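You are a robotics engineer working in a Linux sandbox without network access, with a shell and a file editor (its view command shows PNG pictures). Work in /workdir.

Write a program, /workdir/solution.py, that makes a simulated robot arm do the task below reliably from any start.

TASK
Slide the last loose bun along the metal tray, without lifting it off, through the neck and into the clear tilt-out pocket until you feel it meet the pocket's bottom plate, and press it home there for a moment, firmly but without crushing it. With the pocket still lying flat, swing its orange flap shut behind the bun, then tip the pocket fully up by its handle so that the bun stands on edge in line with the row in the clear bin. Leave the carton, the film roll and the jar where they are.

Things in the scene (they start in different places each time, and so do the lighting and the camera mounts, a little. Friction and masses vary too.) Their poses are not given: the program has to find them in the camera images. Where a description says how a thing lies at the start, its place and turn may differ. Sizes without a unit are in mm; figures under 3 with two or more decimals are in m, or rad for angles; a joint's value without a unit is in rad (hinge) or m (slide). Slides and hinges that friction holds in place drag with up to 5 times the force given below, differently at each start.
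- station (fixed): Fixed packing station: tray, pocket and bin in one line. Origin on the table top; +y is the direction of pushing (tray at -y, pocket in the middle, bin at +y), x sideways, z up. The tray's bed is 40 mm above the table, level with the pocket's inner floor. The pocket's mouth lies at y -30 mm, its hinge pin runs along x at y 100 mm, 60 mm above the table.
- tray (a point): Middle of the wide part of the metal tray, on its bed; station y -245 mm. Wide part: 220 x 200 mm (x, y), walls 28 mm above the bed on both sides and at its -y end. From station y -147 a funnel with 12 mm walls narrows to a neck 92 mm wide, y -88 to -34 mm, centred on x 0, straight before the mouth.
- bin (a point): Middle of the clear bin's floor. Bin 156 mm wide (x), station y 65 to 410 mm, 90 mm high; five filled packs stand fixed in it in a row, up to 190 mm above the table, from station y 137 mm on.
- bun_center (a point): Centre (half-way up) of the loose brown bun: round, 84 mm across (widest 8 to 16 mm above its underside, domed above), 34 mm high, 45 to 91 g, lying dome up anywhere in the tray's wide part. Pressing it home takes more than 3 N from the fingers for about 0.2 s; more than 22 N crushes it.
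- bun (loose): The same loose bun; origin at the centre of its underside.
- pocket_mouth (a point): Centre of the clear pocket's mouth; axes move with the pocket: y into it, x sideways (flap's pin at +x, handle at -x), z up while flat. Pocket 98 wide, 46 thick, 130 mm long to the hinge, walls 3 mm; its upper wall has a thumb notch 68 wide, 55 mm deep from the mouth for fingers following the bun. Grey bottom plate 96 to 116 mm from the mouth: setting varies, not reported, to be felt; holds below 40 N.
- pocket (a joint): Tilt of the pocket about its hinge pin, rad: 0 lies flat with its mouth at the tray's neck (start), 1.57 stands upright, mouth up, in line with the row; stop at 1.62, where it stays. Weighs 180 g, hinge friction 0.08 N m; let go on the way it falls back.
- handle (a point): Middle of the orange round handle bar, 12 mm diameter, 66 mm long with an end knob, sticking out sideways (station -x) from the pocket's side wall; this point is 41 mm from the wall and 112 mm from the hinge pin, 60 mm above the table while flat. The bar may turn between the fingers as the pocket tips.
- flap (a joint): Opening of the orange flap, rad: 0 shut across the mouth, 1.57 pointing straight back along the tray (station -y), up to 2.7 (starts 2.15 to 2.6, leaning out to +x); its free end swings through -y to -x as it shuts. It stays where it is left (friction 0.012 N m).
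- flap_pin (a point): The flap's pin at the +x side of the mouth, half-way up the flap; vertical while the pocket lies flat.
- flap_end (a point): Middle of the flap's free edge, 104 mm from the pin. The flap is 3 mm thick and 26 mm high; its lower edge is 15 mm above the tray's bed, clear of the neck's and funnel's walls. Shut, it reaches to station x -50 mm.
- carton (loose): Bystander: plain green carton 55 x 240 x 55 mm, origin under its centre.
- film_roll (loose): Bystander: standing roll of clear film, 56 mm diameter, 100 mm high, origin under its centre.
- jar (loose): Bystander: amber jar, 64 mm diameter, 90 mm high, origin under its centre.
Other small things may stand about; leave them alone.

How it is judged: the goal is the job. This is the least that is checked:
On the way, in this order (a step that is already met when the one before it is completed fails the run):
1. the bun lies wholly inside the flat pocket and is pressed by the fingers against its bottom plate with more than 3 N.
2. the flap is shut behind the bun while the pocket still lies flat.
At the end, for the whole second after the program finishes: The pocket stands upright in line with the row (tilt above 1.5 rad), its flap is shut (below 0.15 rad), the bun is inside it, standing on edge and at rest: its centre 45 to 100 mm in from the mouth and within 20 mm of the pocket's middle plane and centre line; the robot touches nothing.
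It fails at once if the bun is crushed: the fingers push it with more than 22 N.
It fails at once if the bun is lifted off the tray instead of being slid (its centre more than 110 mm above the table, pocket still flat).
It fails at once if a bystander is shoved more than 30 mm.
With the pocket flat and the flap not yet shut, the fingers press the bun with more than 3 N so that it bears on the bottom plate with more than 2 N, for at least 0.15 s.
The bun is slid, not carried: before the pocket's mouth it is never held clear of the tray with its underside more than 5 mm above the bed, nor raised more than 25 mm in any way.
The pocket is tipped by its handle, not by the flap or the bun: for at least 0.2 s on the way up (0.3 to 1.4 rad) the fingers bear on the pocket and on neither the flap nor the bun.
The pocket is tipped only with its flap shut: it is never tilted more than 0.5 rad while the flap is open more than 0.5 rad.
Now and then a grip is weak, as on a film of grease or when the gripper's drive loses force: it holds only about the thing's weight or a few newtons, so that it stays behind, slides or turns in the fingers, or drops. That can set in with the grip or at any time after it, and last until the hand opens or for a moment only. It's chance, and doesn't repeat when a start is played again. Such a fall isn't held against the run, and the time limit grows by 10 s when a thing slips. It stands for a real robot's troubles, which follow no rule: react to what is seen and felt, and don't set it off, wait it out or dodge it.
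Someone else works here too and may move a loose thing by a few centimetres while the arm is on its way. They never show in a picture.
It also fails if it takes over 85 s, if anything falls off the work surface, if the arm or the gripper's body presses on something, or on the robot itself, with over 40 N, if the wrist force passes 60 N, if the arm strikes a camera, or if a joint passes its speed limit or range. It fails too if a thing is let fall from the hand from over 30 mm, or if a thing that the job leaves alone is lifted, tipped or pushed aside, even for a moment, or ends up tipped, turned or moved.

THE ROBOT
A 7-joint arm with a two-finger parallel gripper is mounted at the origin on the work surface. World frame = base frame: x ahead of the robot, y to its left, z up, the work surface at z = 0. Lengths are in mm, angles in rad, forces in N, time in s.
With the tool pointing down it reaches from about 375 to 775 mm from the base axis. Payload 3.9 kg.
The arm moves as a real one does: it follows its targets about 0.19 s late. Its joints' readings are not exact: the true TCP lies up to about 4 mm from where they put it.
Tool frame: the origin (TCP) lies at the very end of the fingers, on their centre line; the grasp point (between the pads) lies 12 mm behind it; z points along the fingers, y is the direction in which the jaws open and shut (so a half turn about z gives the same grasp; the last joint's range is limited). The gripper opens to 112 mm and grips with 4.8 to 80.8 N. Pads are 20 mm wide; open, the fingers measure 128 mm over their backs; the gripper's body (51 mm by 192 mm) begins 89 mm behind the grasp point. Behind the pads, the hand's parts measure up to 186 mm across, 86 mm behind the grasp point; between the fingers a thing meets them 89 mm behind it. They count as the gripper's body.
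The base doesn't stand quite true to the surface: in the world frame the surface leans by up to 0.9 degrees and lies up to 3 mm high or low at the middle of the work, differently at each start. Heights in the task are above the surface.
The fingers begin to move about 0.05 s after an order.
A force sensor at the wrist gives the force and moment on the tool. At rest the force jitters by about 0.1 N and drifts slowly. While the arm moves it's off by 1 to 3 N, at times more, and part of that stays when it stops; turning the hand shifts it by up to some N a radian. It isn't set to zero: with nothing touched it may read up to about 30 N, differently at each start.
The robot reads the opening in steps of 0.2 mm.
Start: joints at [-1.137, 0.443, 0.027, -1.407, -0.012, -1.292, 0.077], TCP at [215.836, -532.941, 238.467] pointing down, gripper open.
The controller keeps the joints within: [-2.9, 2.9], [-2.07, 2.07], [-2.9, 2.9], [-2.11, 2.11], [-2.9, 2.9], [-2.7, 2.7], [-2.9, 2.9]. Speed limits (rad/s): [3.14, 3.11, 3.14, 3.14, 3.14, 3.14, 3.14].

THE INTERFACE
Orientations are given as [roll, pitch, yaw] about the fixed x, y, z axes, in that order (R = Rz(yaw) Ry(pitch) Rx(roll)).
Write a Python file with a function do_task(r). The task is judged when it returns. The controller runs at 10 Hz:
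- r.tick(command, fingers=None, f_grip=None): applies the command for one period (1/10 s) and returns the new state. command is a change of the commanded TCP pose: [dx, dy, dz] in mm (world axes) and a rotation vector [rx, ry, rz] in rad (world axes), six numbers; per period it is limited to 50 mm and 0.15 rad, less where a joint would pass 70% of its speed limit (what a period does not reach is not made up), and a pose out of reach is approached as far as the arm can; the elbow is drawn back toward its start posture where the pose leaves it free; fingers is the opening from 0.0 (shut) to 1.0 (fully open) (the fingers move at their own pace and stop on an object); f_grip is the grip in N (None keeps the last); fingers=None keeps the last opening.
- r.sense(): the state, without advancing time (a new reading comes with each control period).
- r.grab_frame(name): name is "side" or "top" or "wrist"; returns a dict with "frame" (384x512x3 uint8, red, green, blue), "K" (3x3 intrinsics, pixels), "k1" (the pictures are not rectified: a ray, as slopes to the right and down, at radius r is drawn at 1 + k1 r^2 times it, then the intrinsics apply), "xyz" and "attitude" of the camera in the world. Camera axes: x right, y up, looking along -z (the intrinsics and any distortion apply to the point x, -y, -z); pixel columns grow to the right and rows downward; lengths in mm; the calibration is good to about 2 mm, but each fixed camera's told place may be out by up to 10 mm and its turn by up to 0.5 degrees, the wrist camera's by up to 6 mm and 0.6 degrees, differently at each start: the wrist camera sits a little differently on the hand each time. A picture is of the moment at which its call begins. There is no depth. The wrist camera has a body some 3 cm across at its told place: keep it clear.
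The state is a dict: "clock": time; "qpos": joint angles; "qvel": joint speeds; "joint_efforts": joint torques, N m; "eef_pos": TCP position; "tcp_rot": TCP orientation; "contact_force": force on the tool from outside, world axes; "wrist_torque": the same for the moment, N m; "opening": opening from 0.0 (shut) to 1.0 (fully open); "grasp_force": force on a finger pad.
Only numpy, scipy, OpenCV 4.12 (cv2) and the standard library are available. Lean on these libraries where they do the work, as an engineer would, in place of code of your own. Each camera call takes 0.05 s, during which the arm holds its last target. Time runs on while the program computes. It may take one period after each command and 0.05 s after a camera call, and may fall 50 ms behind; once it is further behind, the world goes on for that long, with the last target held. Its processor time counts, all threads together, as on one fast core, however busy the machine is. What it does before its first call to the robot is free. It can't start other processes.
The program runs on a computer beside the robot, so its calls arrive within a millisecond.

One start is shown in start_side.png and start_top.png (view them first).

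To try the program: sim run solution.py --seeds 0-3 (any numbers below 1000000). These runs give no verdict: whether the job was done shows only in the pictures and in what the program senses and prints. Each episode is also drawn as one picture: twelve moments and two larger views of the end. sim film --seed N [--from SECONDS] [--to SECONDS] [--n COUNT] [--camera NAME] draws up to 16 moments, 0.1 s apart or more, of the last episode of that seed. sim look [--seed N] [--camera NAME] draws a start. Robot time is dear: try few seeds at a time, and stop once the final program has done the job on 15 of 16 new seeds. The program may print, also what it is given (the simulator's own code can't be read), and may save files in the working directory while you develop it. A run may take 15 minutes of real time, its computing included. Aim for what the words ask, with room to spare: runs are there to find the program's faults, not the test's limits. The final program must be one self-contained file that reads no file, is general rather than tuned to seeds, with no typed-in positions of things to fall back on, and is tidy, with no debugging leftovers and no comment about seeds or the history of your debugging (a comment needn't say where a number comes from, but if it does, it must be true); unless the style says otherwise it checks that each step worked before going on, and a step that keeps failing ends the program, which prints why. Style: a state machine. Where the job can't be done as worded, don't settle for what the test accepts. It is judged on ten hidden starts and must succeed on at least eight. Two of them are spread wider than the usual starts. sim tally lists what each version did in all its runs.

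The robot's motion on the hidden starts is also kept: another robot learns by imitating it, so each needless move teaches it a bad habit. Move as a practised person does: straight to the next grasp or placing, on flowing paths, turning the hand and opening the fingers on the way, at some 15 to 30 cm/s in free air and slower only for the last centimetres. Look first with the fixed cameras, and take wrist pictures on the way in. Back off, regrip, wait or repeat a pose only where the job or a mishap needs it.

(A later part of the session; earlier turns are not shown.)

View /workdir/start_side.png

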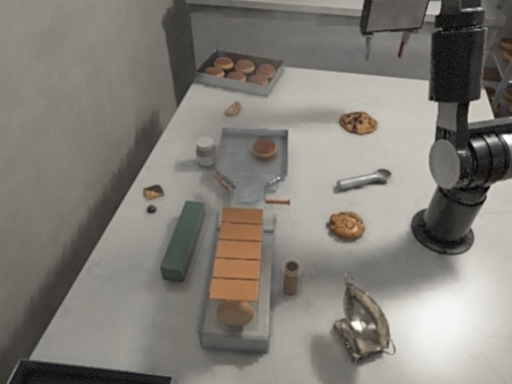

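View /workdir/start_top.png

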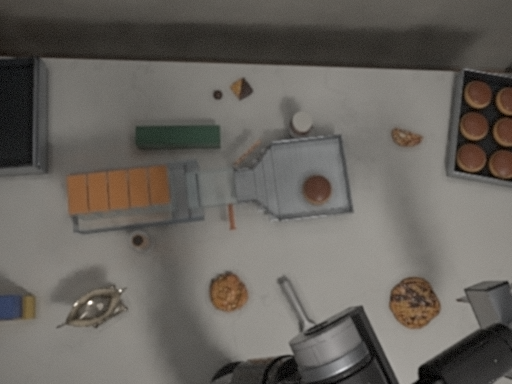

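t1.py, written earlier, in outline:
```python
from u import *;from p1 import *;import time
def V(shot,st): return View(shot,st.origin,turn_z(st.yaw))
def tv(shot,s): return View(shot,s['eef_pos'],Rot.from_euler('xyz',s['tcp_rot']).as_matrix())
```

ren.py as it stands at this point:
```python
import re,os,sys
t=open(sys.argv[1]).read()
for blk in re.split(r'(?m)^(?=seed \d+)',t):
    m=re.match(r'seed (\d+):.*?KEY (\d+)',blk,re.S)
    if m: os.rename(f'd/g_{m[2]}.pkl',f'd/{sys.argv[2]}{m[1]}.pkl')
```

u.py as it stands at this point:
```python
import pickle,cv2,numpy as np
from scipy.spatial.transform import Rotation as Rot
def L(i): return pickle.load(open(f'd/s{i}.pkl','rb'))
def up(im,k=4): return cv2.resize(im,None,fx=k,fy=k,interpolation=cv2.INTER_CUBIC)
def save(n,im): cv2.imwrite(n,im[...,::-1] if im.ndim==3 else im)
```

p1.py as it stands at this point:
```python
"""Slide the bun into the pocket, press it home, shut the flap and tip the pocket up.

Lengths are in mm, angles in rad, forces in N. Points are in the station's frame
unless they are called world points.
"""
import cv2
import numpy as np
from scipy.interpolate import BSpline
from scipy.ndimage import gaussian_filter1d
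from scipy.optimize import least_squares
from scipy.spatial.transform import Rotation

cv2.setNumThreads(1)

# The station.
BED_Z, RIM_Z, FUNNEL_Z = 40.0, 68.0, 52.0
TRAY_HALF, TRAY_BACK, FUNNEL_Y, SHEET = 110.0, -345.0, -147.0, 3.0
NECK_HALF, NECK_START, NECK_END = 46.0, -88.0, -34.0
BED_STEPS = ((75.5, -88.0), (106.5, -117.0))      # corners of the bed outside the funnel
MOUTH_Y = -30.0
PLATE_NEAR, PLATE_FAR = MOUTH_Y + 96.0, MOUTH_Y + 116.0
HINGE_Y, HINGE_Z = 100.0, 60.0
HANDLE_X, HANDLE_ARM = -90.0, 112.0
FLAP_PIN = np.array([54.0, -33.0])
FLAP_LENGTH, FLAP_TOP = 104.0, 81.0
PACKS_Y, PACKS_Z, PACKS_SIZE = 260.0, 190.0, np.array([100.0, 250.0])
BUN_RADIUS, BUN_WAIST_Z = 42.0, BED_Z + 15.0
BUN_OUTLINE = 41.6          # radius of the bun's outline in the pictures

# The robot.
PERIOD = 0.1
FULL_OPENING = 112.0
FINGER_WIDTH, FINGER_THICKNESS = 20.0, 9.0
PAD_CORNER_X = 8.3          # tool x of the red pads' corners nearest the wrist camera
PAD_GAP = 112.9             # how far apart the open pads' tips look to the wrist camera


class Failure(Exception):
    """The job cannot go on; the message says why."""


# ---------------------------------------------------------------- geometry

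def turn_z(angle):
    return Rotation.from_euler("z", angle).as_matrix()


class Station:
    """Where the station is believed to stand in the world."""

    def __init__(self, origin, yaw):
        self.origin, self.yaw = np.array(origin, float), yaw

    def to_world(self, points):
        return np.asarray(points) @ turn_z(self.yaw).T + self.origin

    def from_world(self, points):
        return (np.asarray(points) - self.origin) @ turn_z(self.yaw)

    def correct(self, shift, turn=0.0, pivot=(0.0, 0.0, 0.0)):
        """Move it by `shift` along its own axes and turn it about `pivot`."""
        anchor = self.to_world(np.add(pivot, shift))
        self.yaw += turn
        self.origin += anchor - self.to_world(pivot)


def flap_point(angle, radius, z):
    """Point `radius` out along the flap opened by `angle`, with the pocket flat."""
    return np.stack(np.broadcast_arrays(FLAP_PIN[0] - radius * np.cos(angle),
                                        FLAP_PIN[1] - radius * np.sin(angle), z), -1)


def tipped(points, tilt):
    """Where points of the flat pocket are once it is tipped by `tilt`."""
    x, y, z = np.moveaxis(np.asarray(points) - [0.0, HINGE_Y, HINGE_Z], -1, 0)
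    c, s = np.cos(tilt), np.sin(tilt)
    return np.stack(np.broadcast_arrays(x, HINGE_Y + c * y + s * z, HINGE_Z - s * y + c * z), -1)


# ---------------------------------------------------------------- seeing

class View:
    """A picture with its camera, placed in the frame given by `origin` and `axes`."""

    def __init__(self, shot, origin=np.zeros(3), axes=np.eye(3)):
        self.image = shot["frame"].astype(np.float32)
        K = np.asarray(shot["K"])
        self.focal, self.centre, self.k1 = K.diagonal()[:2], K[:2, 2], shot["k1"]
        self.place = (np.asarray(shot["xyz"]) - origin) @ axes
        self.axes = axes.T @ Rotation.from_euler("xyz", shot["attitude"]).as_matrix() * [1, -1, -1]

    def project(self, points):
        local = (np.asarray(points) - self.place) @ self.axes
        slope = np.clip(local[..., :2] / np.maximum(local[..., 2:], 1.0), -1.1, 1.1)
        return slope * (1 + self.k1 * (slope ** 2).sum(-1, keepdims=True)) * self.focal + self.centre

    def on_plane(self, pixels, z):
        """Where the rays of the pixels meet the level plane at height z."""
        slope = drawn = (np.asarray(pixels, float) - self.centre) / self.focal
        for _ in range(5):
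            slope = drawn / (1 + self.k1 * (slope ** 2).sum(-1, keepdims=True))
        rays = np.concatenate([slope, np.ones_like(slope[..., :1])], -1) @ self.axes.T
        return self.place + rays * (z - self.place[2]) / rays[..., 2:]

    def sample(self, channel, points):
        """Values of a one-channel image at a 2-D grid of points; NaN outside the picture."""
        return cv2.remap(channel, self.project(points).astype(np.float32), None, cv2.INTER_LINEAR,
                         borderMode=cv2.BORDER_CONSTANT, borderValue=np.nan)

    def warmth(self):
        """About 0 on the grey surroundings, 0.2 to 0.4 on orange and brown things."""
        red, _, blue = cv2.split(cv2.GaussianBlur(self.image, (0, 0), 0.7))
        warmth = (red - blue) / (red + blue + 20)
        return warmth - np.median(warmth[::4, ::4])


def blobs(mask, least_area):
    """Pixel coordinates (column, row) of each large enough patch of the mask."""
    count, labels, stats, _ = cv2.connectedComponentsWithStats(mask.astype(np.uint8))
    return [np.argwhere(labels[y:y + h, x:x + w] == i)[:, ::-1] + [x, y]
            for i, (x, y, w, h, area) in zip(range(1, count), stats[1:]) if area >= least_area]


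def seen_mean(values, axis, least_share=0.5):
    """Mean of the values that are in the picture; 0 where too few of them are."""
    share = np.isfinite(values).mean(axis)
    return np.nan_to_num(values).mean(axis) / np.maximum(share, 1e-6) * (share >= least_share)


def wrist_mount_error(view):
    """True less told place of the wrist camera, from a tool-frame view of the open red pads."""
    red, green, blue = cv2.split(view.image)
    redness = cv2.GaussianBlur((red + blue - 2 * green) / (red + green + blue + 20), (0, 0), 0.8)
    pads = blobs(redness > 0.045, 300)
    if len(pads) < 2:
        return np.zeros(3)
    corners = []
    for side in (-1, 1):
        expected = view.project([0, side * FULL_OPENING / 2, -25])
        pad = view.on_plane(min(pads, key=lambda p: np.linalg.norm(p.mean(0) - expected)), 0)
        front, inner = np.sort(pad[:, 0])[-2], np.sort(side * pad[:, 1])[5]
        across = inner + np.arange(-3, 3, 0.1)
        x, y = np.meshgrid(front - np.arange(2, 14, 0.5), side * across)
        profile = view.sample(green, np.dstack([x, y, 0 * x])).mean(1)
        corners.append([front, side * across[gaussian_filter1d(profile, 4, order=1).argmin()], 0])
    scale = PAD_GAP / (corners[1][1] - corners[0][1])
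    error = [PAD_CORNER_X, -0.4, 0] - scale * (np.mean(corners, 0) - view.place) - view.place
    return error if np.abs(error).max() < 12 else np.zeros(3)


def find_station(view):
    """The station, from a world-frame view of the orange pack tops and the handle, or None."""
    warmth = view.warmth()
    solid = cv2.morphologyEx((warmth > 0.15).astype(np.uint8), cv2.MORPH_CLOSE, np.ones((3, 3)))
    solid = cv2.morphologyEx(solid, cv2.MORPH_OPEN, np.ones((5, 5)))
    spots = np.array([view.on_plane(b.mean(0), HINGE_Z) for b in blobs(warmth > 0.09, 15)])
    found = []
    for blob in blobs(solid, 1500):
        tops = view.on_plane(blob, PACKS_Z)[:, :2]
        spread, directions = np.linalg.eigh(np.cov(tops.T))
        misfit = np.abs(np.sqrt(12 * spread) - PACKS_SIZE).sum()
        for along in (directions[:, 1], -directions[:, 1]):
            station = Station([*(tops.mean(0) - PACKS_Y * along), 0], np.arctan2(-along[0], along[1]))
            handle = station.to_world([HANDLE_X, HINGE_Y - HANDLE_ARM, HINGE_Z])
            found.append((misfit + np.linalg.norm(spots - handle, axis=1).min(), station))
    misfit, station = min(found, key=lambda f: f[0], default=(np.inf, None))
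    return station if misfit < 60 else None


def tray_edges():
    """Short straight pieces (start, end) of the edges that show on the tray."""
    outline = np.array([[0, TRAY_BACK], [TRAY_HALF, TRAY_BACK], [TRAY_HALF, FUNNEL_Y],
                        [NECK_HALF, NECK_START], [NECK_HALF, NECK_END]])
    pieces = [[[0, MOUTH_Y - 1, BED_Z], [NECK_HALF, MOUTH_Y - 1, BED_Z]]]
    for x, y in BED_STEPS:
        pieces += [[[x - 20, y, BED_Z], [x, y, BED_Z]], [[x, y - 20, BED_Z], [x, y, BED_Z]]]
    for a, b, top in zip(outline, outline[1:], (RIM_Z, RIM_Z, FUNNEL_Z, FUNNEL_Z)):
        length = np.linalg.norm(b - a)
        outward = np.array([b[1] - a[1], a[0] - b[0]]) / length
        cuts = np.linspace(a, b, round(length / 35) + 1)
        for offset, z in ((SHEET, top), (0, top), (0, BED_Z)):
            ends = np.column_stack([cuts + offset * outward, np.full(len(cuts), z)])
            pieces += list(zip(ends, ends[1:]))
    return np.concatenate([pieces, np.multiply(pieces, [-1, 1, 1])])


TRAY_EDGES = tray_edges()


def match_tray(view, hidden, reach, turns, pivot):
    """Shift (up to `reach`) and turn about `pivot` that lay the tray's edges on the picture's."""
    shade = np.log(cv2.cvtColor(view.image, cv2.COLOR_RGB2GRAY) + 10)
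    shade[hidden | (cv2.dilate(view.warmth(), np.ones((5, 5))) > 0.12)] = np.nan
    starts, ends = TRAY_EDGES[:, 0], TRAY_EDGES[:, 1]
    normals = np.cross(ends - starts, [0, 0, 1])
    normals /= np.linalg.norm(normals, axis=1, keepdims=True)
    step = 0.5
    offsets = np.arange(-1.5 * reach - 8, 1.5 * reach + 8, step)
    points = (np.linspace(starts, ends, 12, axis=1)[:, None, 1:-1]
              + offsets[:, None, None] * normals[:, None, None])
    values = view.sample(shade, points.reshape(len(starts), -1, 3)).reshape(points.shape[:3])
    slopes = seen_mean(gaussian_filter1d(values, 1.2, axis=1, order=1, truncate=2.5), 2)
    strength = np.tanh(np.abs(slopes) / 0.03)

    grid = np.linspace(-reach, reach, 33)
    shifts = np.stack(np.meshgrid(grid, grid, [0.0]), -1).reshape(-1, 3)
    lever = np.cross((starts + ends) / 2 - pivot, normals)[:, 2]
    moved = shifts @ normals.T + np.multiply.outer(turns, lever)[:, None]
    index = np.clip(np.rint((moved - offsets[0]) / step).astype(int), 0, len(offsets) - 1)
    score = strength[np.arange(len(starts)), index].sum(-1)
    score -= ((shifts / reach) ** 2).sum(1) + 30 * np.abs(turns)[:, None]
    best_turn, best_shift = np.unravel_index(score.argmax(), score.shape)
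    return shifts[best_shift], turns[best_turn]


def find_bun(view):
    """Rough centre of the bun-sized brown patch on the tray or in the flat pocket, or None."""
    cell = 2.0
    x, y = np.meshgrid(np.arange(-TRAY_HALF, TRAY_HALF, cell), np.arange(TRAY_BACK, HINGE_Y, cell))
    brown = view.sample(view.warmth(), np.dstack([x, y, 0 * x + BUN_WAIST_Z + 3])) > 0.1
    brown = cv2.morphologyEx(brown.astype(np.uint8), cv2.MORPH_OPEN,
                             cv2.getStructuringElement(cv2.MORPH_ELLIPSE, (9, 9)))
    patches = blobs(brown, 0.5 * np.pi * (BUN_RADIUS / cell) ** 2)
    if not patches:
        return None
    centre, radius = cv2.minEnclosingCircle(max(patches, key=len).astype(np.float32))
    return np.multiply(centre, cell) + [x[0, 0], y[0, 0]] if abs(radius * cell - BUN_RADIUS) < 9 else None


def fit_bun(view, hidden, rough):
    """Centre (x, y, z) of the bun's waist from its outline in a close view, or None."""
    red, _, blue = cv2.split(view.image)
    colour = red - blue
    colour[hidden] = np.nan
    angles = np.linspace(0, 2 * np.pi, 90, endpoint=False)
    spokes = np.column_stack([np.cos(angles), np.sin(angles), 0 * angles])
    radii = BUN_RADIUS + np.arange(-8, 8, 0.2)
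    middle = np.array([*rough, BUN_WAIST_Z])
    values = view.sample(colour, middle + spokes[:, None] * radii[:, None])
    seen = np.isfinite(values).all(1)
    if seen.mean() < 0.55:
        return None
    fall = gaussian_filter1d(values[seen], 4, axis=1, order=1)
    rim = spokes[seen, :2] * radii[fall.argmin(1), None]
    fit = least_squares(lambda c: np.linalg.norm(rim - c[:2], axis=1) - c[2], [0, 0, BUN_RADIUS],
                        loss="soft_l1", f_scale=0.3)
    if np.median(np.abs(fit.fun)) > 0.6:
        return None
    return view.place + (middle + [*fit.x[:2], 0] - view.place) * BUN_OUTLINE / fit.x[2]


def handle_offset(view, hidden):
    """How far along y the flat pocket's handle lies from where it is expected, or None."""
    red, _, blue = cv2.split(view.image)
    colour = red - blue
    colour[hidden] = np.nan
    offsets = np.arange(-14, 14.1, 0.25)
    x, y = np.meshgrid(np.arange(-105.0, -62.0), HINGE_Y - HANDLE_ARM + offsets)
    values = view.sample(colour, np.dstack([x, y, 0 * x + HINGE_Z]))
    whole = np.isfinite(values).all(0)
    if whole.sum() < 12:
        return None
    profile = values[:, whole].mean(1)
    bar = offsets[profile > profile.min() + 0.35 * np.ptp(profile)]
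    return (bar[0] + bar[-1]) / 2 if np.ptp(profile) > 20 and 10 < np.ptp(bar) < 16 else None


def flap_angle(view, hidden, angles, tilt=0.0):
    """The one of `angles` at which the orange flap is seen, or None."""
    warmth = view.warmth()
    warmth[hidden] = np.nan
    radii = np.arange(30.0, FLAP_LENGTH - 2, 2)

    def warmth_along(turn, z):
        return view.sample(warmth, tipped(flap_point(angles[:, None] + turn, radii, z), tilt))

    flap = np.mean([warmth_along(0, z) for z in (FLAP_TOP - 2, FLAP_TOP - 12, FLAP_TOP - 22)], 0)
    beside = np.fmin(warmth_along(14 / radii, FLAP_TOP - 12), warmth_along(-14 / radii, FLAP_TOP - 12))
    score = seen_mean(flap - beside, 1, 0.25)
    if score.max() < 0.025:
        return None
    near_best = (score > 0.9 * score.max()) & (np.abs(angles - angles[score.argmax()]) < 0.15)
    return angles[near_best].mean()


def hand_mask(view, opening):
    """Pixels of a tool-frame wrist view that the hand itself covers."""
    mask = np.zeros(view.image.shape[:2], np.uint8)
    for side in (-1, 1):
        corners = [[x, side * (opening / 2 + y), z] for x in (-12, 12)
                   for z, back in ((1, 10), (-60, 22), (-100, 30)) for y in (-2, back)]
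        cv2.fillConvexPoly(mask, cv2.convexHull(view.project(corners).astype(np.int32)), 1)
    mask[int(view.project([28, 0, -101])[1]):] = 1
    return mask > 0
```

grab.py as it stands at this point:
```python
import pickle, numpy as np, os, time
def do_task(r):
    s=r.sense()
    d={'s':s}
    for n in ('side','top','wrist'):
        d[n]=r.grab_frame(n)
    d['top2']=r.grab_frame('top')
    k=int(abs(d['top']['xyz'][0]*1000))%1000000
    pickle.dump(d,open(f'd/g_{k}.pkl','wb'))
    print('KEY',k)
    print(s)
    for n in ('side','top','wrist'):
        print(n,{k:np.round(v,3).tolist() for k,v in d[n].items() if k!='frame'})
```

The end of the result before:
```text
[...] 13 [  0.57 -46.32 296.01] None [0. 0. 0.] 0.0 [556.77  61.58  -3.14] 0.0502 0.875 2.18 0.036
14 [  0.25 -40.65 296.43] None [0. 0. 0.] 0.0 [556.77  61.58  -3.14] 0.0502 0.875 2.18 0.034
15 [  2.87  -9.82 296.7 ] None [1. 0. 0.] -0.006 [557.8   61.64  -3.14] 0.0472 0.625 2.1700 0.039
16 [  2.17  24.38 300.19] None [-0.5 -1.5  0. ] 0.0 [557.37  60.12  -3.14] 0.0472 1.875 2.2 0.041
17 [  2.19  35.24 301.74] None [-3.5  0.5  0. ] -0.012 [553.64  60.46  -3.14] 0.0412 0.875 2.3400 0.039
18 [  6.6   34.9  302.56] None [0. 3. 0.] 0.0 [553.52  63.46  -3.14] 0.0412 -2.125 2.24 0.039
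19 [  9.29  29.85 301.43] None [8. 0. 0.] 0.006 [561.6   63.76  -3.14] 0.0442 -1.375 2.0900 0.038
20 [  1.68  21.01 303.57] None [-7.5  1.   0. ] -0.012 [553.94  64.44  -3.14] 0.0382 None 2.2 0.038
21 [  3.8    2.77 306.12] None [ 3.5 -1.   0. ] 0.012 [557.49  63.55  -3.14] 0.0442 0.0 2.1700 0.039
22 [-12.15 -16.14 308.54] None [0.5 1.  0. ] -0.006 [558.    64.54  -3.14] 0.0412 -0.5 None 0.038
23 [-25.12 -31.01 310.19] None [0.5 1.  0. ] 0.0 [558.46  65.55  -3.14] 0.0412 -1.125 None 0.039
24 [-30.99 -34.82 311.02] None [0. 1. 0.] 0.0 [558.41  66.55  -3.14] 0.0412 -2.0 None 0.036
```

```bash
cd /workdir; cat > t3.py <<'E'
from t1 import *
ims=[]
for i,(ox,oy,oz,yaw) in enumerate([(568,-39.2,-.5,-.197),(540.3,-35.4,-.9,.209),(570,-103,-4.2,-.170),(556.7,62.3,-3.1,.05)]):
    d=L(f'e{i}');t0=tv(d['F'][0],L(i)['s']);e=wrist_mount_error(t0);ec=(e@t0.axes)*[1,-1,-1];st=Station([ox,oy,oz],yaw)
    f=d['F'][19];f['xyz']=f['xyz']+Rot.from_euler('xyz',f['attitude']).apply(ec);v=V(f,st)
    im=up(f['frame'][100:280,50:450],5)
    for a,b in TRAY_EDGES:
        for p in v.project(np.linspace(a,b,5)):cv2.circle(im,tuple(np.rint((p-[50,100])*5+2).astype(int)),2,(255,0,0),-1)
    ims.append(im)
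save('z.png',np.vstack(ims[1:3]))
E
python3 t3.py
```

View /workdir/z.png

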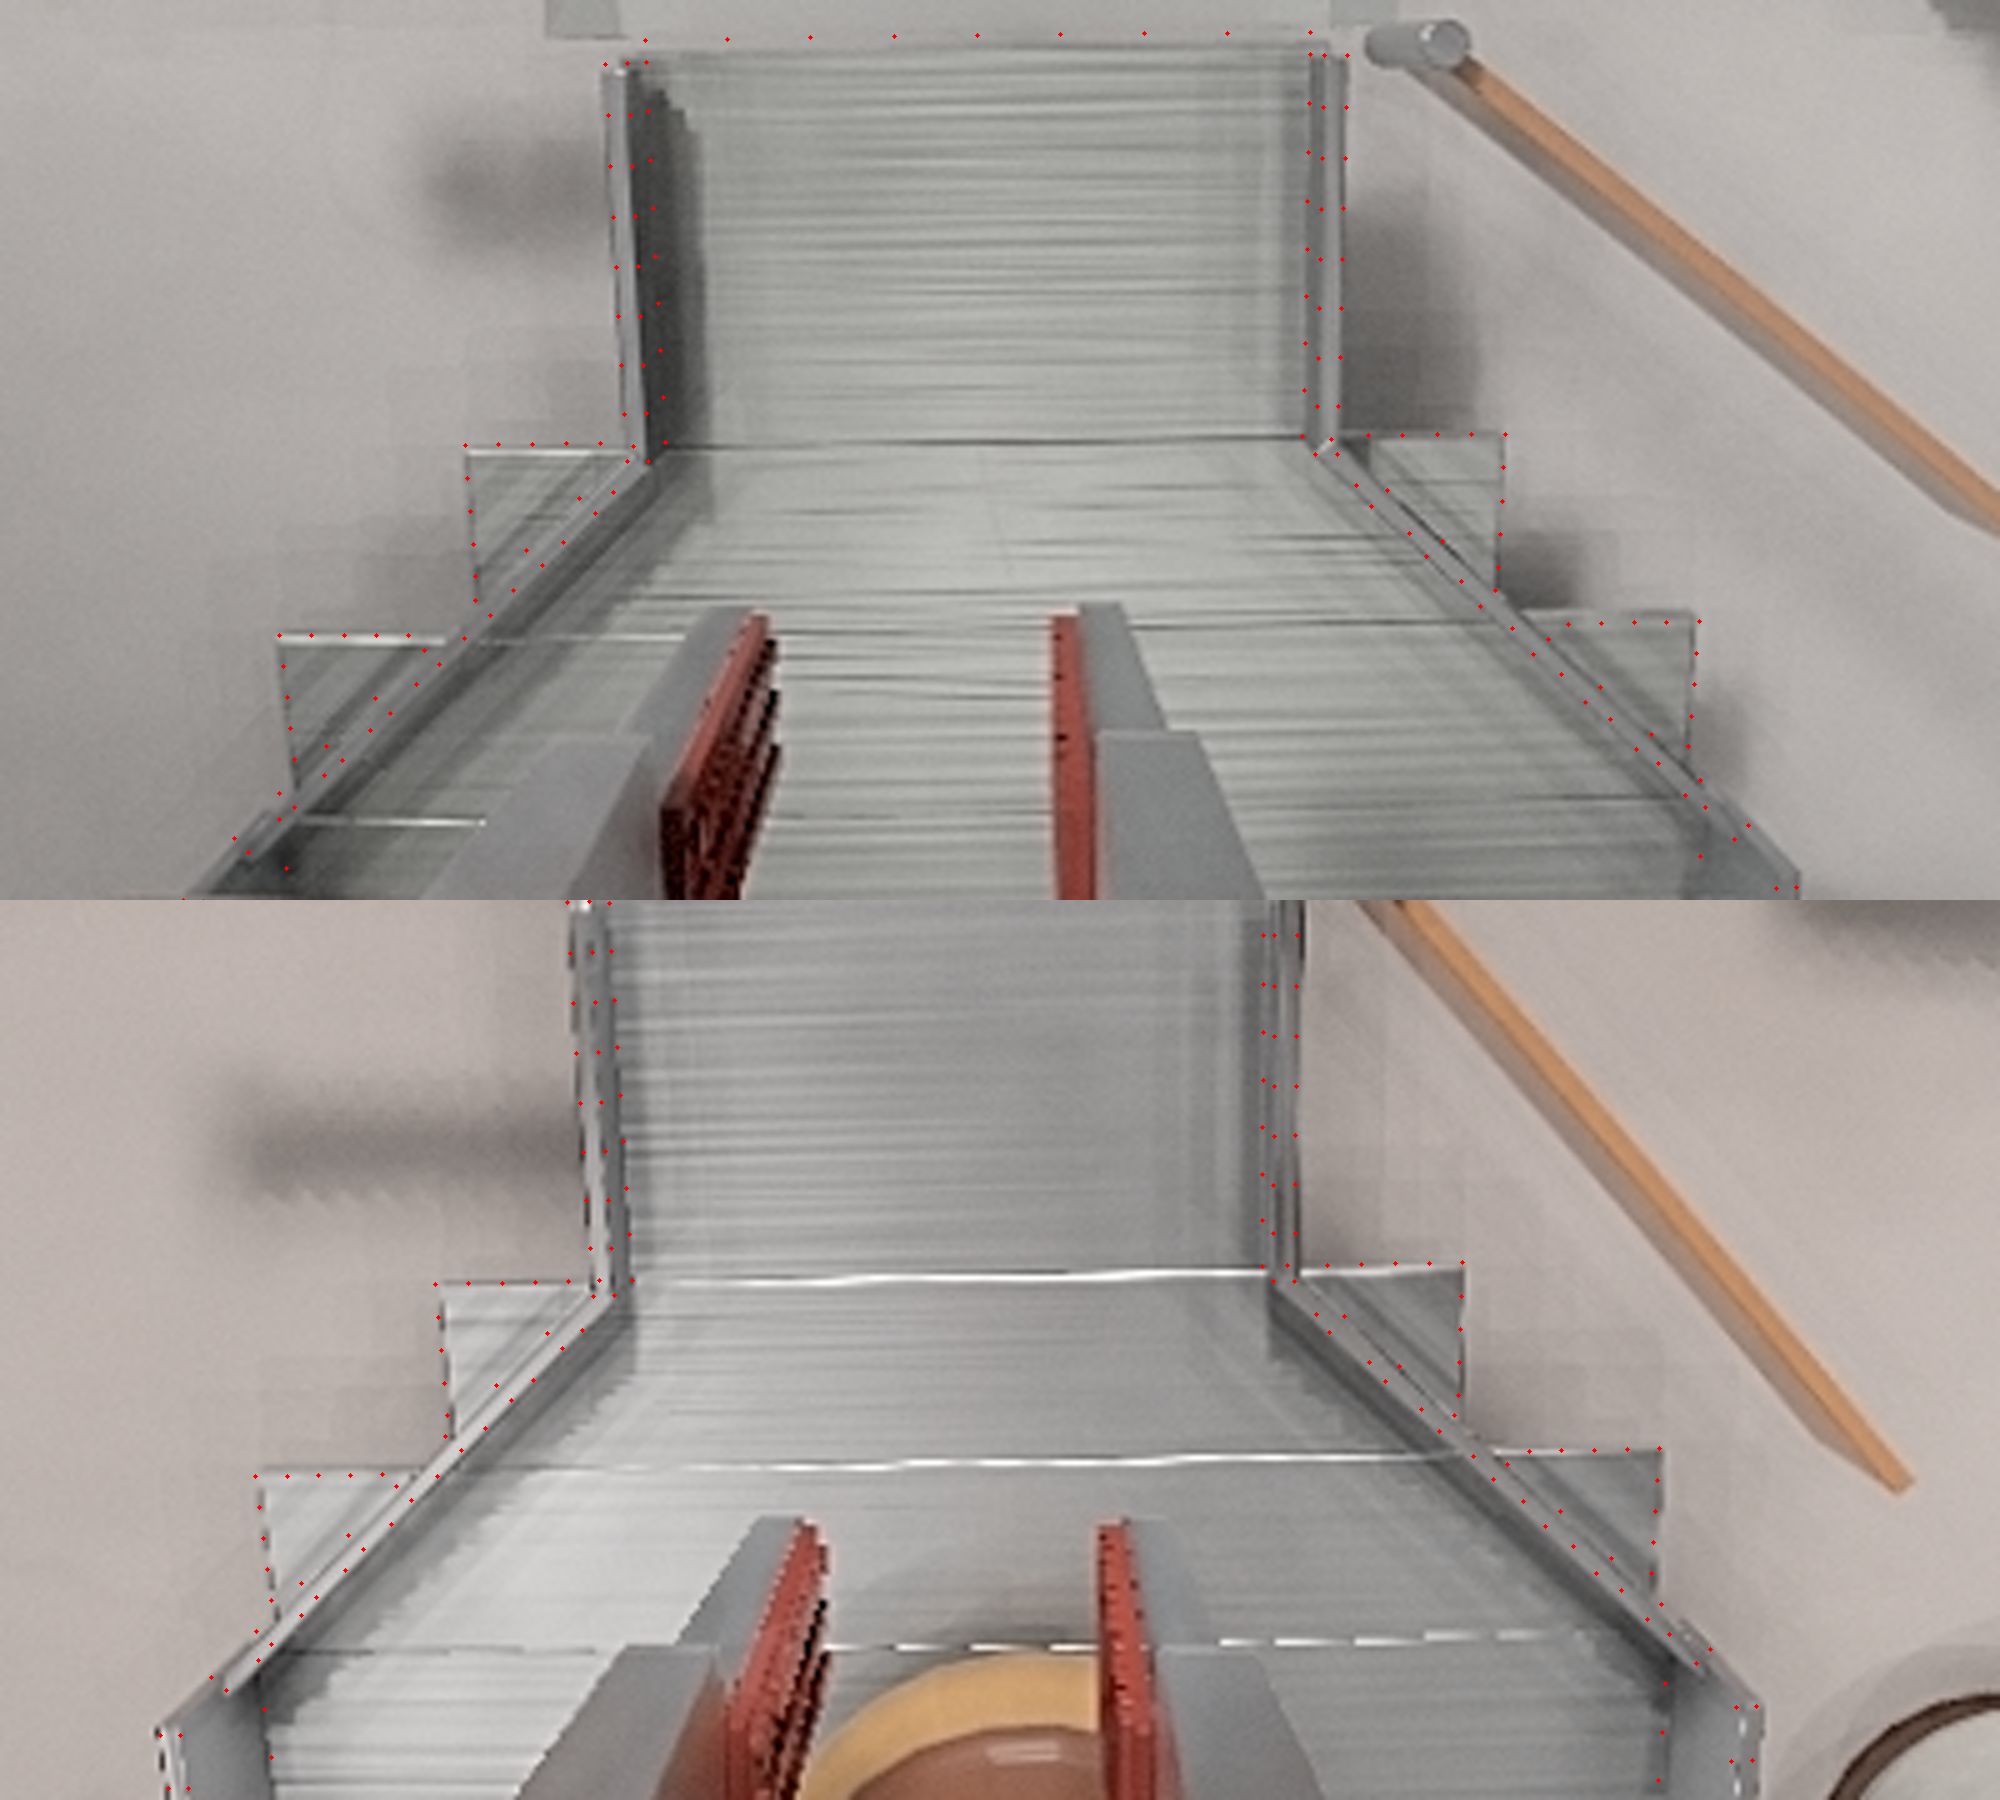

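```bash
cd /workdir; python3 - <<'E'
s=open('p1.py').read()
s=s.replace("MOUTH_Y - 1,","MOUTH_Y - 2,")
s=s.replace("    strength = np.tanh(np.abs(slopes) / 0.03)\n","    strength = np.tanh(np.abs(slopes) / 0.03)\n    strength[np.abs(normals).max(1) < 0.9] *= 0.35      # shadows mimic the low funnel walls\n")
s=s.replace("np.arange(-14, 14.1, 0.25)","np.arange(-reach, reach, 0.25)").replace("def handle_offset(view, hidden)","def handle_offset(view, hidden, reach)")
s=s.replace("    def warmth(self):","    @cached_property\n    def warmth(self):").replace("view.warmth()","view.warmth").replace('import cv2\n','from functools import cached_property\n\nimport cv2\n',1)
s=s.replace("    warmth = view.warmth\n    warmth[hidden] = np.nan\n","    warmth = np.where(hidden, np.nan, view.warmth)\n")
s=s.replace('''def hand_mask(''','''def pocket_tilt(views):
    """The tilt at which the orange handle is seen in the (view, hidden) pairs, or None."""
    tilts = np.arange(0.0, TILT_STOP + 0.05, 0.01)
    bar = [[x, 0, 0] for x in np.linspace(HANDLE_END + 3, -62, 20)]
    around = [[x, y, z] for x in np.linspace(HANDLE_END + 12, -62, 6)
              for y, z in ((-10, 0), (10, 0), (-8, -8), (8, 8), (-8, 8), (8, -8))]
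    beyond = [[HANDLE_END - x, 0, 0] for x in (7, 9, 12, 15)]
    handle = tipped([0, HINGE_Y - HANDLE_ARM, HINGE_Z], tilts)[:, None]
    score = 0
    for view, hidden in views:
        warmth = np.where(hidden, np.nan, np.clip(view.warmth, 0, 0.2))
        on, off, past = (view.sample(warmth, handle + points) for points in (bar, around, beyond))
        contrast = seen_mean(on, 1, 0.3) - seen_mean(off, 1, 0.2) - 0.5 * seen_mean(past, 1, 0.2)
        score = score + np.maximum(contrast, 0)
    score = gaussian_filter1d(score, 1.5, mode="nearest")
    return tilts[score.argmax()] if score.max() > 0.06 else None


def hand_mask(''')
s=s.replace("HANDLE_X, HANDLE_ARM = -90.0, 112.0","HANDLE_X, HANDLE_END, HANDLE_ARM, HANDLE_DIAMETER = -88.0, -124.0, 112.0, 12.0\nTILT_STOP = 1.62")
s=s.replace('''

class Failure''','''WRIST_TURN = 2.7            # how far the hand can turn from facing away from the base

# The moves. The hand points down; at yaw AHEAD its camera leads along the station's y.
AHEAD = np.pi / 2
FAST, BRISK, SLIDE, GENTLE, CREEP = 280.0, 170.0, 120.0, 60.0, 14.0
ACCELERATION = 550.0
TURN_LEVER = 200.0          # a radian of turn counts as this much travel
PUSH_Z, SWEEP_Z, CLEAR_Z = BED_Z + 8.0, 66.0, 106.0
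FORK = 30.0                 # opening at which two fingers steer the bun and fit the notch
PRESS_FORCE = 8.0
SWEEP_RADIUS = 66.0
SHUT_ANGLE = 0.1
HANDLE_OPENING, HANDLE_DEPTH, HANDLE_GRIP, LIGHT_GRIP = 38.0, 15.0, 30.0, 5.0
MOST_TRIES = 4


class Failure''',1)
s+='''

# ---------------------------------------------------------------- planning

def curve(*waypoints):
    """Dense smooth route from the first to the last (x, y, z, yaw, speed), rounding the others."""
    degree = min(2, len(waypoints) - 1)
    knots = np.pad(np.linspace(0, 1, len(waypoints) - degree + 1), degree, mode="edge")
    return BSpline(knots, np.array(waypoints, float), degree)(np.linspace(0, 1, 40 * len(waypoints)))


def fork_reach(opening):
    """Distance from the TCP to the centre of a bun that touches both fingers."""
    return FINGER_WIDTH / 2 + np.sqrt(BUN_RADIUS ** 2 - (opening / 2) ** 2)


def heading(yaw):
    return np.stack([np.cos(yaw), np.sin(yaw)], -1)


def aim_point(bun):
    """Point on the centre line toward which the bun is first pushed."""
    return np.array([0.0, bun[1] + max(0.6 * (NECK_START - bun[1]), 10.0)])


def plan_entry(bun, most_yaw):
    """Place, yaw and opening at which the fingers go down behind the bun, clear of it and the walls."""
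    dx, dy = aim_point(bun) - bun
    yaws = np.minimum(AHEAD + np.linspace(-0.8, 0.8, 33), most_yaw)
    yaw, opening, back = (grid.ravel() for grid in np.meshgrid(
        yaws, [FORK, 50, 62, 74, 86, 96], np.arange(0.0, 62.0, 1.5)))
    place = bun - back[:, None] * heading(yaw)
    cos, sin, span = np.abs(np.cos(yaw)), np.sin(yaw), opening / 2 + FINGER_THICKNESS
    room = np.min([np.hypot(np.maximum(back - FINGER_WIDTH / 2, 0), opening / 2) - BUN_RADIUS,
                   TRAY_HALF - np.abs(place[:, 0]) - span * sin - FINGER_WIDTH / 2 * cos,
                   place[:, 1] - TRAY_BACK - span * cos - FINGER_WIDTH / 2 * sin], 0)
    merit = (10 * np.minimum(room, 4.5) + np.minimum(room, 9) - 0.01 * back - 6 * (opening > FORK)
             - 0.1 * opening - 6 * np.abs(yaw - AHEAD + 0.7 * np.arctan2(dx, dy)))
    best = merit.argmax()
    return place[best], yaw[best], opening[best], room[best]


# ---------------------------------------------------------------- moving

class Hand:
    """The downward-pointing hand with its camera; poses are (x, y, z, yaw)."""

    def __init__(self, robot, station):
        self.robot, self.station = robot, station
        self.state = robot.sense()
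        self.world_target = np.array([*self.state["eef_pos"], self.state["tcp_rot"][2]])
        self.speed = 0.0
        self.fingers, self.grip = FULL_OPENING, LIGHT_GRIP
        self.readings = [self.state["contact_force"]]
        self.tare()
        tool_axes = Rotation.from_euler("xyz", self.state["tcp_rot"]).as_matrix()
        self.tool_view = View(robot.grab_frame("wrist"), self.state["eef_pos"], tool_axes)
        self.mount_error = wrist_mount_error(self.tool_view)
        self.tool_view.place += self.mount_error

    @property
    def target(self):
        return np.append(self.station.from_world(self.world_target[:3]),
                         self.world_target[3] - self.station.yaw)

    @property
    def place(self):
        return self.station.from_world(self.state["eef_pos"])

    @property
    def opening(self):
        return self.state["opening"] * FULL_OPENING

    @property
    def force(self):
        return (self.readings[-1] - self.zero) @ turn_z(self.station.yaw)

    def tare(self, count=4):
        self.zero = np.median(self.readings[-count:], 0)

    def look(self):
        """A wrist view in the station's frame, and the mask of what the hand hides in it."""
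        view = View(self.robot.grab_frame("wrist"), self.station.origin, turn_z(self.station.yaw))
        view.place += view.axes @ self.tool_view.axes.T @ self.mount_error
        return view, hand_mask(self.tool_view, self.opening)

    def step(self, pose):
        """Command the pose for one period."""
        change = np.append(self.station.to_world(pose[:3]), pose[3] + self.station.yaw) - self.world_target
        change /= max(1.0, np.linalg.norm(change[:3]) / 40, abs(change[3]) / 0.148)
        self.world_target += change
        self.state = self.robot.tick([*change[:3], 0, 0, change[3]], self.fingers / FULL_OPENING, self.grip)
        self.readings.append(self.state["contact_force"])

    def nudge(self, x=0.0, y=0.0, z=0.0):
        self.speed = 0.0
        self.step(self.target + [x, y, z, 0])

    def halt(self):
        """Take the target back to where the lagging arm is."""
        self.nudge(*(self.place - self.target[:3]))

    def set_fingers(self, opening, grip=LIGHT_GRIP):
        """Move the fingers until they arrive or stop on something."""
        self.fingers, self.grip = opening, grip
        for count in range(12):
            before = self.opening
            self.nudge()
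            if abs(self.opening - opening) < 3 or (count and abs(self.opening - before) < 1):
                break

    def follow(self, route, end_speed=0.0):
        """Travel a dense route, yielding the share done after each period.

        When the station's estimate or the route is changed on the way, the hand eases over.
        """
        steps = np.diff(route, axis=0)
        steps = np.maximum(np.linalg.norm(steps[:, :3], axis=1), TURN_LEVER * np.abs(steps[:, 3]))
        along = np.append(0, np.cumsum(steps + 1e-9))
        limits = np.append(route[:-1, 4], end_speed)
        gain = ACCELERATION * PERIOD

        def pose_at(distance):
            return np.array([np.interp(distance, along, column) for column in route.T[:4]])

        done = 0.0
        while done < along[-1]:
            rest = along >= done
            braking = np.sqrt(limits[rest] ** 2 + 2 * ACCELERATION * (along[rest] - done) + gain ** 2) - gain
            self.speed = min(self.speed + gain, max(np.maximum(braking, limits[rest]).min(), CREEP))
            astray = self.target - pose_at(done)
            done += self.speed * PERIOD
            if along[-1] - done < 0.7:
                done, astray = along[-1], 0.0
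            self.step(pose_at(done) + 0.55 * astray)
            yield done / along[-1]

    def move(self, route, end_speed=0.0):
        for _ in self.follow(route, end_speed):
            pass


# ---------------------------------------------------------------- the job

class Job:
    """The state machine: each state does one step, checks it and returns the next state."""

    def __init__(self, robot):
        self.robot = robot
        self.station = self.hand = self.bun = self.flap = None
        self.tilt = 0.0
        self.tray_looks = 0
        self.mishaps = Counter()

    def run(self):
        state = self.survey
        while state:
            state = state()

    def retry(self, state, why):
        self.mishaps[why] += 1
        if self.mishaps[why] >= MOST_TRIES:
            raise Failure(f"{why}, {MOST_TRIES} times")
        print(f"Trying again: {why}.")
        return state

    def fixed_view(self, shot):
        return View(shot, self.station.origin, turn_z(self.station.yaw))

    def watch_tray(self):
        """Refine station, bun and flap from a wrist picture; tell whether the bun was seen."""
        view, hidden = self.hand.look()
        shift, turn, pivot = np.zeros(3), 0.0, view.place * [1, 1, 0]
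        if view.place[1] < MOUTH_Y - 20:
            rough = self.tray_looks < 2
            shift, turn = match_tray(view, hidden, 24 if rough else 8, np.linspace(-0.012, 0.012, 5), pivot)
            if not rough:
                back_wall = view.project([view.place[0], TRAY_BACK, RIM_Z])[1] < (~hidden[:, 0]).sum() - 8
                shift, turn = np.clip(shift, -4, 4) * [0.6, 0.6 if back_wall else 0.1, 0], 0.4 * turn
            self.tray_looks += 1
        handle = handle_offset(view, hidden, 18)
        if handle is not None:
            shift[1] = handle
        bun = find_bun(view)
        waist = fit_bun(view, hidden, bun) if bun is not None else None
        if waist is not None:
            bun = waist[:2]
            if bun[1] < MOUTH_Y - BUN_RADIUS:
                shift[2] = 0.6 * np.clip(waist[2] - BUN_WAIST_Z, -5, 5)
        if bun is not None:
            self.bun = bun - shift[:2]
        if -100 < view.place[1] < -30:
            flap = flap_angle(view, hidden, np.arange(1.2, 2.8, 0.02))
            self.flap = self.flap if flap is None else flap
        self.station.correct(shift, turn, pivot)
        return bun is not None

    def see_tilt(self, wrist):
        return pocket_tilt([wrist, (self.fixed_view(self.robot.grab_frame("side")), False)])

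    def entry(self):
        x, y, _ = self.station.to_world([*(self.bun - [0, fork_reach(FORK)]), 0])
        return plan_entry(self.bun, np.arctan2(y, x) + WRIST_TURN - self.station.yaw)

    def survey(self):
        """Find the station, the bun and the flap with the top camera."""
        shot = self.robot.grab_frame("top")
        self.station = find_station(View(shot))
        if self.station is None:
            return self.retry(self.survey, "the station is not to be seen")
        packs = np.array([0, PACKS_Y, 0])
        shift, _ = match_tray(self.fixed_view(shot), False, 20, np.zeros(1), packs)
        self.station.correct([0, shift[1], 0], shift[0] / (PACKS_Y - (TRAY_BACK + FUNNEL_Y) / 2), packs)
        view = self.fixed_view(shot)
        self.bun, self.flap = find_bun(view), flap_angle(view, False, np.arange(1.8, 2.8, 0.02))
        if self.bun is None:
            return self.retry(self.survey, "no bun is to be seen on the tray")
        self.hand = Hand(self.robot, self.station)
        return self.reach_behind_bun

    def reach_behind_bun(self):
        """Bring the fingers down behind the bun, watching it on the way in."""
        hand = self.hand
        place, yaw, opening, room = self.entry()
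        start, planned_for = hand.target, self.bun
        lift = [[*start[:2], CLEAR_Z, start[3], BRISK]] if start[2] < CLEAR_Z - 15 else []
        route = curve([*start, FAST], *lift, [*place, max(start[2], CLEAR_Z), yaw, FAST],
                      [*place, RIM_Z + 20, yaw, BRISK], [*place, RIM_Z + 4, yaw, GENTLE],
                      [*place, PUSH_Z, yaw, GENTLE])
        planned, seen = route[:, :2].copy(), False
        for count, _ in enumerate(hand.follow(route, GENTLE / 2)):
            if hand.place[2] > RIM_Z + 12:
                hand.fingers = opening
                hand.tare()
            elif hand.target[2] < hand.place[2] and hand.force[2] > 6:
                hand.nudge(z=hand.place[2] + 10 - hand.target[2])
                return self.retry(self.reach_behind_bun, "the fingers met something on the way down")
            if count % 2 or hand.target[2] < RIM_Z - 8 or np.linalg.norm(hand.place[:2] - place) > 85:
                continue
            seen = self.watch_tray() or seen
            new_place, new_yaw, new_opening, room = self.entry()
            if np.linalg.norm(self.bun - planned_for) > 12:
                return self.retry(self.reach_behind_bun, "the bun is not where it was")
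            if hand.target[2] > CLEAR_Z:
                route[:, :2] = planned + new_place - place
                route[:, 3] += new_yaw - route[-1, 3]
                opening = new_opening
            elif room < 1.5:
                raise Failure("there is no room for the fingers beside the bun")
        if not seen:
            raise Failure("the wrist camera does not see the bun")
        return self.slide_bun if opening == FORK else self.draw_from_wall

    def draw_from_wall(self):
        """Slide a bun that lies close to a wall out with the fingers spread, then get behind it."""
        hand = self.hand
        start, opening = hand.target, hand.fingers
        if opening > 2 * BUN_RADIUS:
            hand.set_fingers(2 * BUN_RADIUS - 14)
        way = aim_point(self.bun) - self.bun
        out = start + [*(50 * way / np.linalg.norm(way)), 0, 0]
        hand.move(curve([*start, GENTLE], [*out, SLIDE]))
        hand.set_fingers(opening)
        self.watch_tray()
        if self.entry()[2] != FORK:
            return self.retry(self.reach_behind_bun, "the bun is still close to a wall")
        behind = self.bun - (fork_reach(FORK) + 4) * heading(out[3])
        hand.move(curve([*hand.target, SLIDE], [*behind, PUSH_Z, out[3], SLIDE]))
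        hand.set_fingers(FORK)
        return self.slide_bun

    def slide_bun(self):
        """Push the bun onto the centre line, through the neck and almost to the plate."""
        hand, reach = self.hand, fork_reach(FORK)
        start = hand.target
        aim = aim_point(self.bun)
        stop = PLATE_NEAR - BUN_RADIUS - 4
        stages = [(NECK_START, 0.7 * SLIDE), (MOUTH_Y - 20, 0.7 * SLIDE), (stop - 15, GENTLE)]
        route = curve([*(start[:2] + reach * heading(start[3])), *start[2:], GENTLE],
                      [self.bun[0], min(self.bun[1], stop), PUSH_Z, start[3], SLIDE],
                      [0, min(aim[1], stop), PUSH_Z, (start[3] + AHEAD) / 2, SLIDE],
                      *([0, y, PUSH_Z, AHEAD, speed] for y, speed in stages if y > aim[1]),
                      [0, stop, PUSH_Z, AHEAD, 2 * CREEP])
        route[:, :2] -= reach * heading(route[:, 3])
        for count, _ in enumerate(hand.follow(route, CREEP)):
            if np.linalg.norm(hand.force) > 9:
                hand.nudge(*(hand.place - hand.target[:3] + [0, -8, 2]))
                self.watch_tray()
                return self.retry(self.reach_behind_bun, "the bun jammed on its way")
            if count % 3 == 2 and hand.place[1] < MOUTH_Y - 35 and self.watch_tray():
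                if abs((self.bun - hand.place[:2]) @ heading(hand.target[3] + np.pi / 2)) > 18:
                    hand.halt()
                    return self.retry(self.reach_behind_bun, "the bun slid off the fingers")
        return self.press_home

    def press_home(self):
        """Creep on until the plate is felt, then hold the bun against it."""
        hand, reach = self.hand, fork_reach(FORK) + BUN_RADIUS
        hand.tare(3)
        firm = 0
        for _ in range(60):
            push = -hand.force[1]
            firm = firm + 1 if push > 0.7 * PRESS_FORCE else 0
            if firm >= 5 or hand.place[1] + reach > PLATE_FAR + 10:
                break
            hand.nudge(y=CREEP * PERIOD if push < 2 else np.clip(0.1 * (PRESS_FORCE - push), -2, 1))
        if firm >= 5 and hand.place[1] + reach > PLATE_NEAR - 6:
            return self.shut_flap
        hand.move(curve([*hand.target, GENTLE], [*(hand.target - [0, 25, 0, 0]), GENTLE]))
        self.watch_tray()
        return self.retry(self.slide_bun, "the bun was not felt to meet the plate")

    def shut_flap(self):
        """Hop over the flap and sweep it round its pin with the shut fingers."""
        hand = self.hand
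        if self.flap is None:
            raise Failure("the flap is not to be seen")
        start = hand.target
        first = self.flap + np.arcsin(24 / SWEEP_RADIUS)
        last = np.arcsin(FINGER_THICKNESS / SWEEP_RADIUS)
        yaw = 0.7 * start[3]
        outside = flap_point(first, SWEEP_RADIUS, SWEEP_Z)[:2]
        back = start[:2] - [0, 8]
        hop = curve([*start, BRISK], [*back, start[2] + 2, start[3], BRISK],
                    [*back, CLEAR_Z - 22, start[3], FAST], [*back, CLEAR_Z, start[3], BRISK],
                    [*outside, CLEAR_Z, yaw, FAST], [*outside, CLEAR_Z - 22, yaw, SLIDE],
                    [*outside, SWEEP_Z, yaw, GENTLE], [*flap_point(first - 0.1, SWEEP_RADIUS, SWEEP_Z), yaw, SLIDE])
        angles = np.linspace(first - 0.1, last, 80)
        sweep = np.column_stack([flap_point(angles, SWEEP_RADIUS, SWEEP_Z),
                                 np.interp(angles, [last + 0.15, first], [0, yaw]),
                                 np.interp(angles, [last + 0.05, last + 0.5], [2 * CREEP, BRISK])])
        for _ in hand.follow(np.vstack([hop, sweep[1:]])):
            if hand.place[2] > FLAP_TOP:
                hand.fingers = 0.0
            if np.linalg.norm(hand.force) > 25:
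                hand.halt()
                raise Failure("the fingers ran into something while shutting the flap")
        hand.nudge()
        return self.grasp_handle

    def grasp_handle(self):
        """Go to the handle, checking the flap on the way, and grip the bar."""
        hand = self.hand
        start = hand.target
        x, y, z = tipped([HANDLE_X, HINGE_Y - HANDLE_ARM, HINGE_Z], self.tilt)
        above = z + 24
        if start[0] > HANDLE_X + 20:
            lead = [[start[0] - 10, start[1] - 10, start[2] + 3, 0, BRISK], [x, start[1] - 12, above, 0, BRISK]]
        else:
            lead = [[*start[:2], above, 0, BRISK]] if start[2] < above else []
        route = curve([*start, BRISK], *lead, [x, y, above + 4, 0, SLIDE], [x, y, z + 6, 0, GENTLE],
                      [x, y, z - HANDLE_DEPTH, 0, GENTLE])
        checked = self.tilt > 0
        for _ in hand.follow(route):
            if hand.place[2] > z + 12:
                hand.tare()
            elif hand.target[2] < z + 8 and hand.force[2] > 8:
                hand.halt()
                return self.retry(self.find_pocket, "the fingers came down on the handle")
            if hand.target[0] < HANDLE_X + 10:
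                hand.fingers = HANDLE_OPENING
            if not checked and hand.place[0] < HANDLE_X + 15:
                checked = True
                view, hidden = hand.look()
                offset = handle_offset(view, hidden, 12) or 0.0
                self.station.correct([0, offset, 0])
                view.place[1] -= offset
                self.flap = flap_angle(view, hidden, np.arange(-0.2, 2.8, 0.02))
                if self.flap is None or self.flap > SHUT_ANGLE:
                    return self.retry(self.find_pocket, "the flap is not seen to be shut")
        hand.nudge()
        hand.tare(1)
        hand.set_fingers(0.0, HANDLE_GRIP)
        if abs(hand.opening - HANDLE_DIAMETER) > 4:
            return self.retry(self.find_pocket, "the fingers missed the handle")
        return self.tip_pocket

    def tip_pocket(self):
        """Carry the handle round the hinge to the stop, giving way along the pocket."""
        hand = self.hand
        tilts = np.linspace(min(self.tilt, TILT_STOP - 0.05), TILT_STOP, 100)
        arc = tipped([HANDLE_X, HINGE_Y - HANDLE_ARM, HINGE_Z], tilts) - [0, 0, HANDLE_DEPTH]
        speeds = np.interp(tilts, [0, 0.2, 1.3, TILT_STOP - 0.04], [GENTLE, SLIDE, SLIDE, 2 * CREEP])
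        route = np.column_stack([arc, 0 * tilts, speeds])
        for _ in hand.follow(route):
            if hand.opening < HANDLE_DIAMETER / 2:
                return self.retry(self.find_pocket, "the handle slipped out of the fingers")
            outward = (hand.place - [0, HINGE_Y, HINGE_Z - HANDLE_DEPTH]) * [0, 1, 1] / HANDLE_ARM
            pull = hand.force @ outward
            route[:, :3] += outward * np.clip(0.12 * (pull - np.clip(pull, -4, 4)), -2, 2)
            if np.linalg.norm(hand.force) > 35:
                hand.halt()
                return self.retry(self.find_pocket, "the pocket does not tip freely")
            if outward[1] > -0.05 and hand.force[1] < -10:
                break
        hand.nudge()
        return self.let_go

    def let_go(self):
        """Open, rise clear and see that the pocket stays upright with its flap shut."""
        hand = self.hand
        hand.fingers = HANDLE_OPENING
        hand.nudge()
        hand.move(curve([*hand.target, SLIDE], [*(hand.target + [0, 0, 55, 0]), BRISK]))
        wrist = hand.look()
        tilt = self.see_tilt(wrist)
        if tilt is None or tilt < 1.54:
            return self.retry(self.find_pocket, "the pocket does not stand upright")
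        self.tilt, self.flap = tilt, flap_angle(*wrist, np.arange(-0.1, 1.5, 0.02), tilt)
        print("Done: the pocket stands upright.")
        return None

    def find_pocket(self):
        """After a mishap: let go, rise clear and see how pocket, flap and bun lie now."""
        hand = self.hand
        hand.set_fingers(HANDLE_OPENING)
        start = hand.target
        hand.move(curve([*start, BRISK], [HANDLE_X, start[1], max(start[2] + 25, CLEAR_Z + 20), 0, BRISK]))
        tilt = self.see_tilt(hand.look())
        if tilt is None:
            return self.retry(self.find_pocket, "the handle is not to be seen")
        self.tilt = tilt if tilt > 0.06 else 0.0
        return self.grasp_handle


def do_task(r):
    try:
        Job(r).run()
    except Failure as failure:
        print(f"Stopped: {failure}.")
'''
s=s.replace("from functools","from collections import Counter\nfrom functools")
open('solution.py','w').write(s)
E
cat > dbg_tail.py <<'E'

import pickle,time,traceback
class _R:
    def __init__(s,r): s.r=r;s.log=[];s.F=[];s.job=None;s.name=''
    def sense(s): return s.r.sense()
    def grab_frame(s,n):
        f=s.r.grab_frame(n);st=s.job.station
        s.F.append(dict(f,name=n,t=s.r.sense()['clock'],state=s.name,st=None if st is None else (st.origin.copy(),st.yaw)));return f
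    def tick(s,c,f=None,g=None):
        c,f,g=HOOK(s,c,f,g)
        x=s.r.tick(c,f,g);j=s.job;h=j.hand
        s.log.append(dict(t=x['clock'],n=s.name,tg=h.target,p=j.station.from_world(x['eef_pos']),f=(x['contact_force']-h.zero)@turn_z(j.station.yaw),o=x['opening']*112,g=x['grasp_force'],bun=j.bun,st=np.append(j.station.origin,j.station.yaw*100),q=x['qpos'],w=x['eef_pos'],rot=x['tcp_rot']));return x
HOOK=lambda s,c,f,g:(c,f,g)
def do_task(r):
    R=_R(r);j=R.job=Job(R);st=j.survey;out=[]
    try:
        while st:
            R.name=st.__name__;st=st();out.append(f"{R.name}@{r.sense()['clock']:.1f}"+(f"(flap {j.flap if j.flap is None else round(j.flap,2)} tilt {j.tilt:.2f})" if R.name in('survey','slide_bun','grasp_handle','let_go','find_pocket') else '')+(str(j.bun.round()) if R.name in('survey','reach_behind_bun') else ''))
    except Failure as e: print('Stopped',e)
    except Exception: print(traceback.format_exc())
    finally:
        print(' '.join(out));P=[l for l in R.log if l['n']=='press_home']
        print('peakF',{n[:6]:round(float(max(np.linalg.norm(l['f']) for l in R.log if l['n']==n)),1) for n in dict.fromkeys(l['n'] for l in R.log)},'plate',P and round(P[-1]['p'][1]+91.2+30,1),'q7',round(min(l['q'][6] for l in R.log),2))
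        k=int(abs(R.F[0]['xyz'][0]*1000));print('KEY',k);pickle.dump(dict(log=R.log,F=R.F,mount=j.hand.mount_error),open(f'd/g_{k}.pkl','wb'))
E
cat > go.sh <<'E'
cat solution.py dbg_tail.py $2 > dbg.py; sim run dbg.py --seeds $1 > g.log; python3 ren.py g.log sr; grep -v -e KEY -e printed: g.log | sed 's/(forces smoothed.*limit)//'
E
cat > lg.py <<'E'
from u import *;import sys
np.set_printoptions(precision=1,suppress=True,linewidth=200,floatmode='fixed')
for l in L('r'+sys.argv[1])['log']:
    if float(sys.argv[2])<=l['t']<=float(sys.argv[3]):print(f"{l['t']:.2f}",l['n'][:5],l['tg'][:3],f"{l['tg'][3]:.2f}",l['p'],'F',l['f'],f"{l['o']:.1f} {l['g']:.0f}",l['bun'],l['st'])
E
sh go.sh 0-1; python3 lg.py 0 0 30
```

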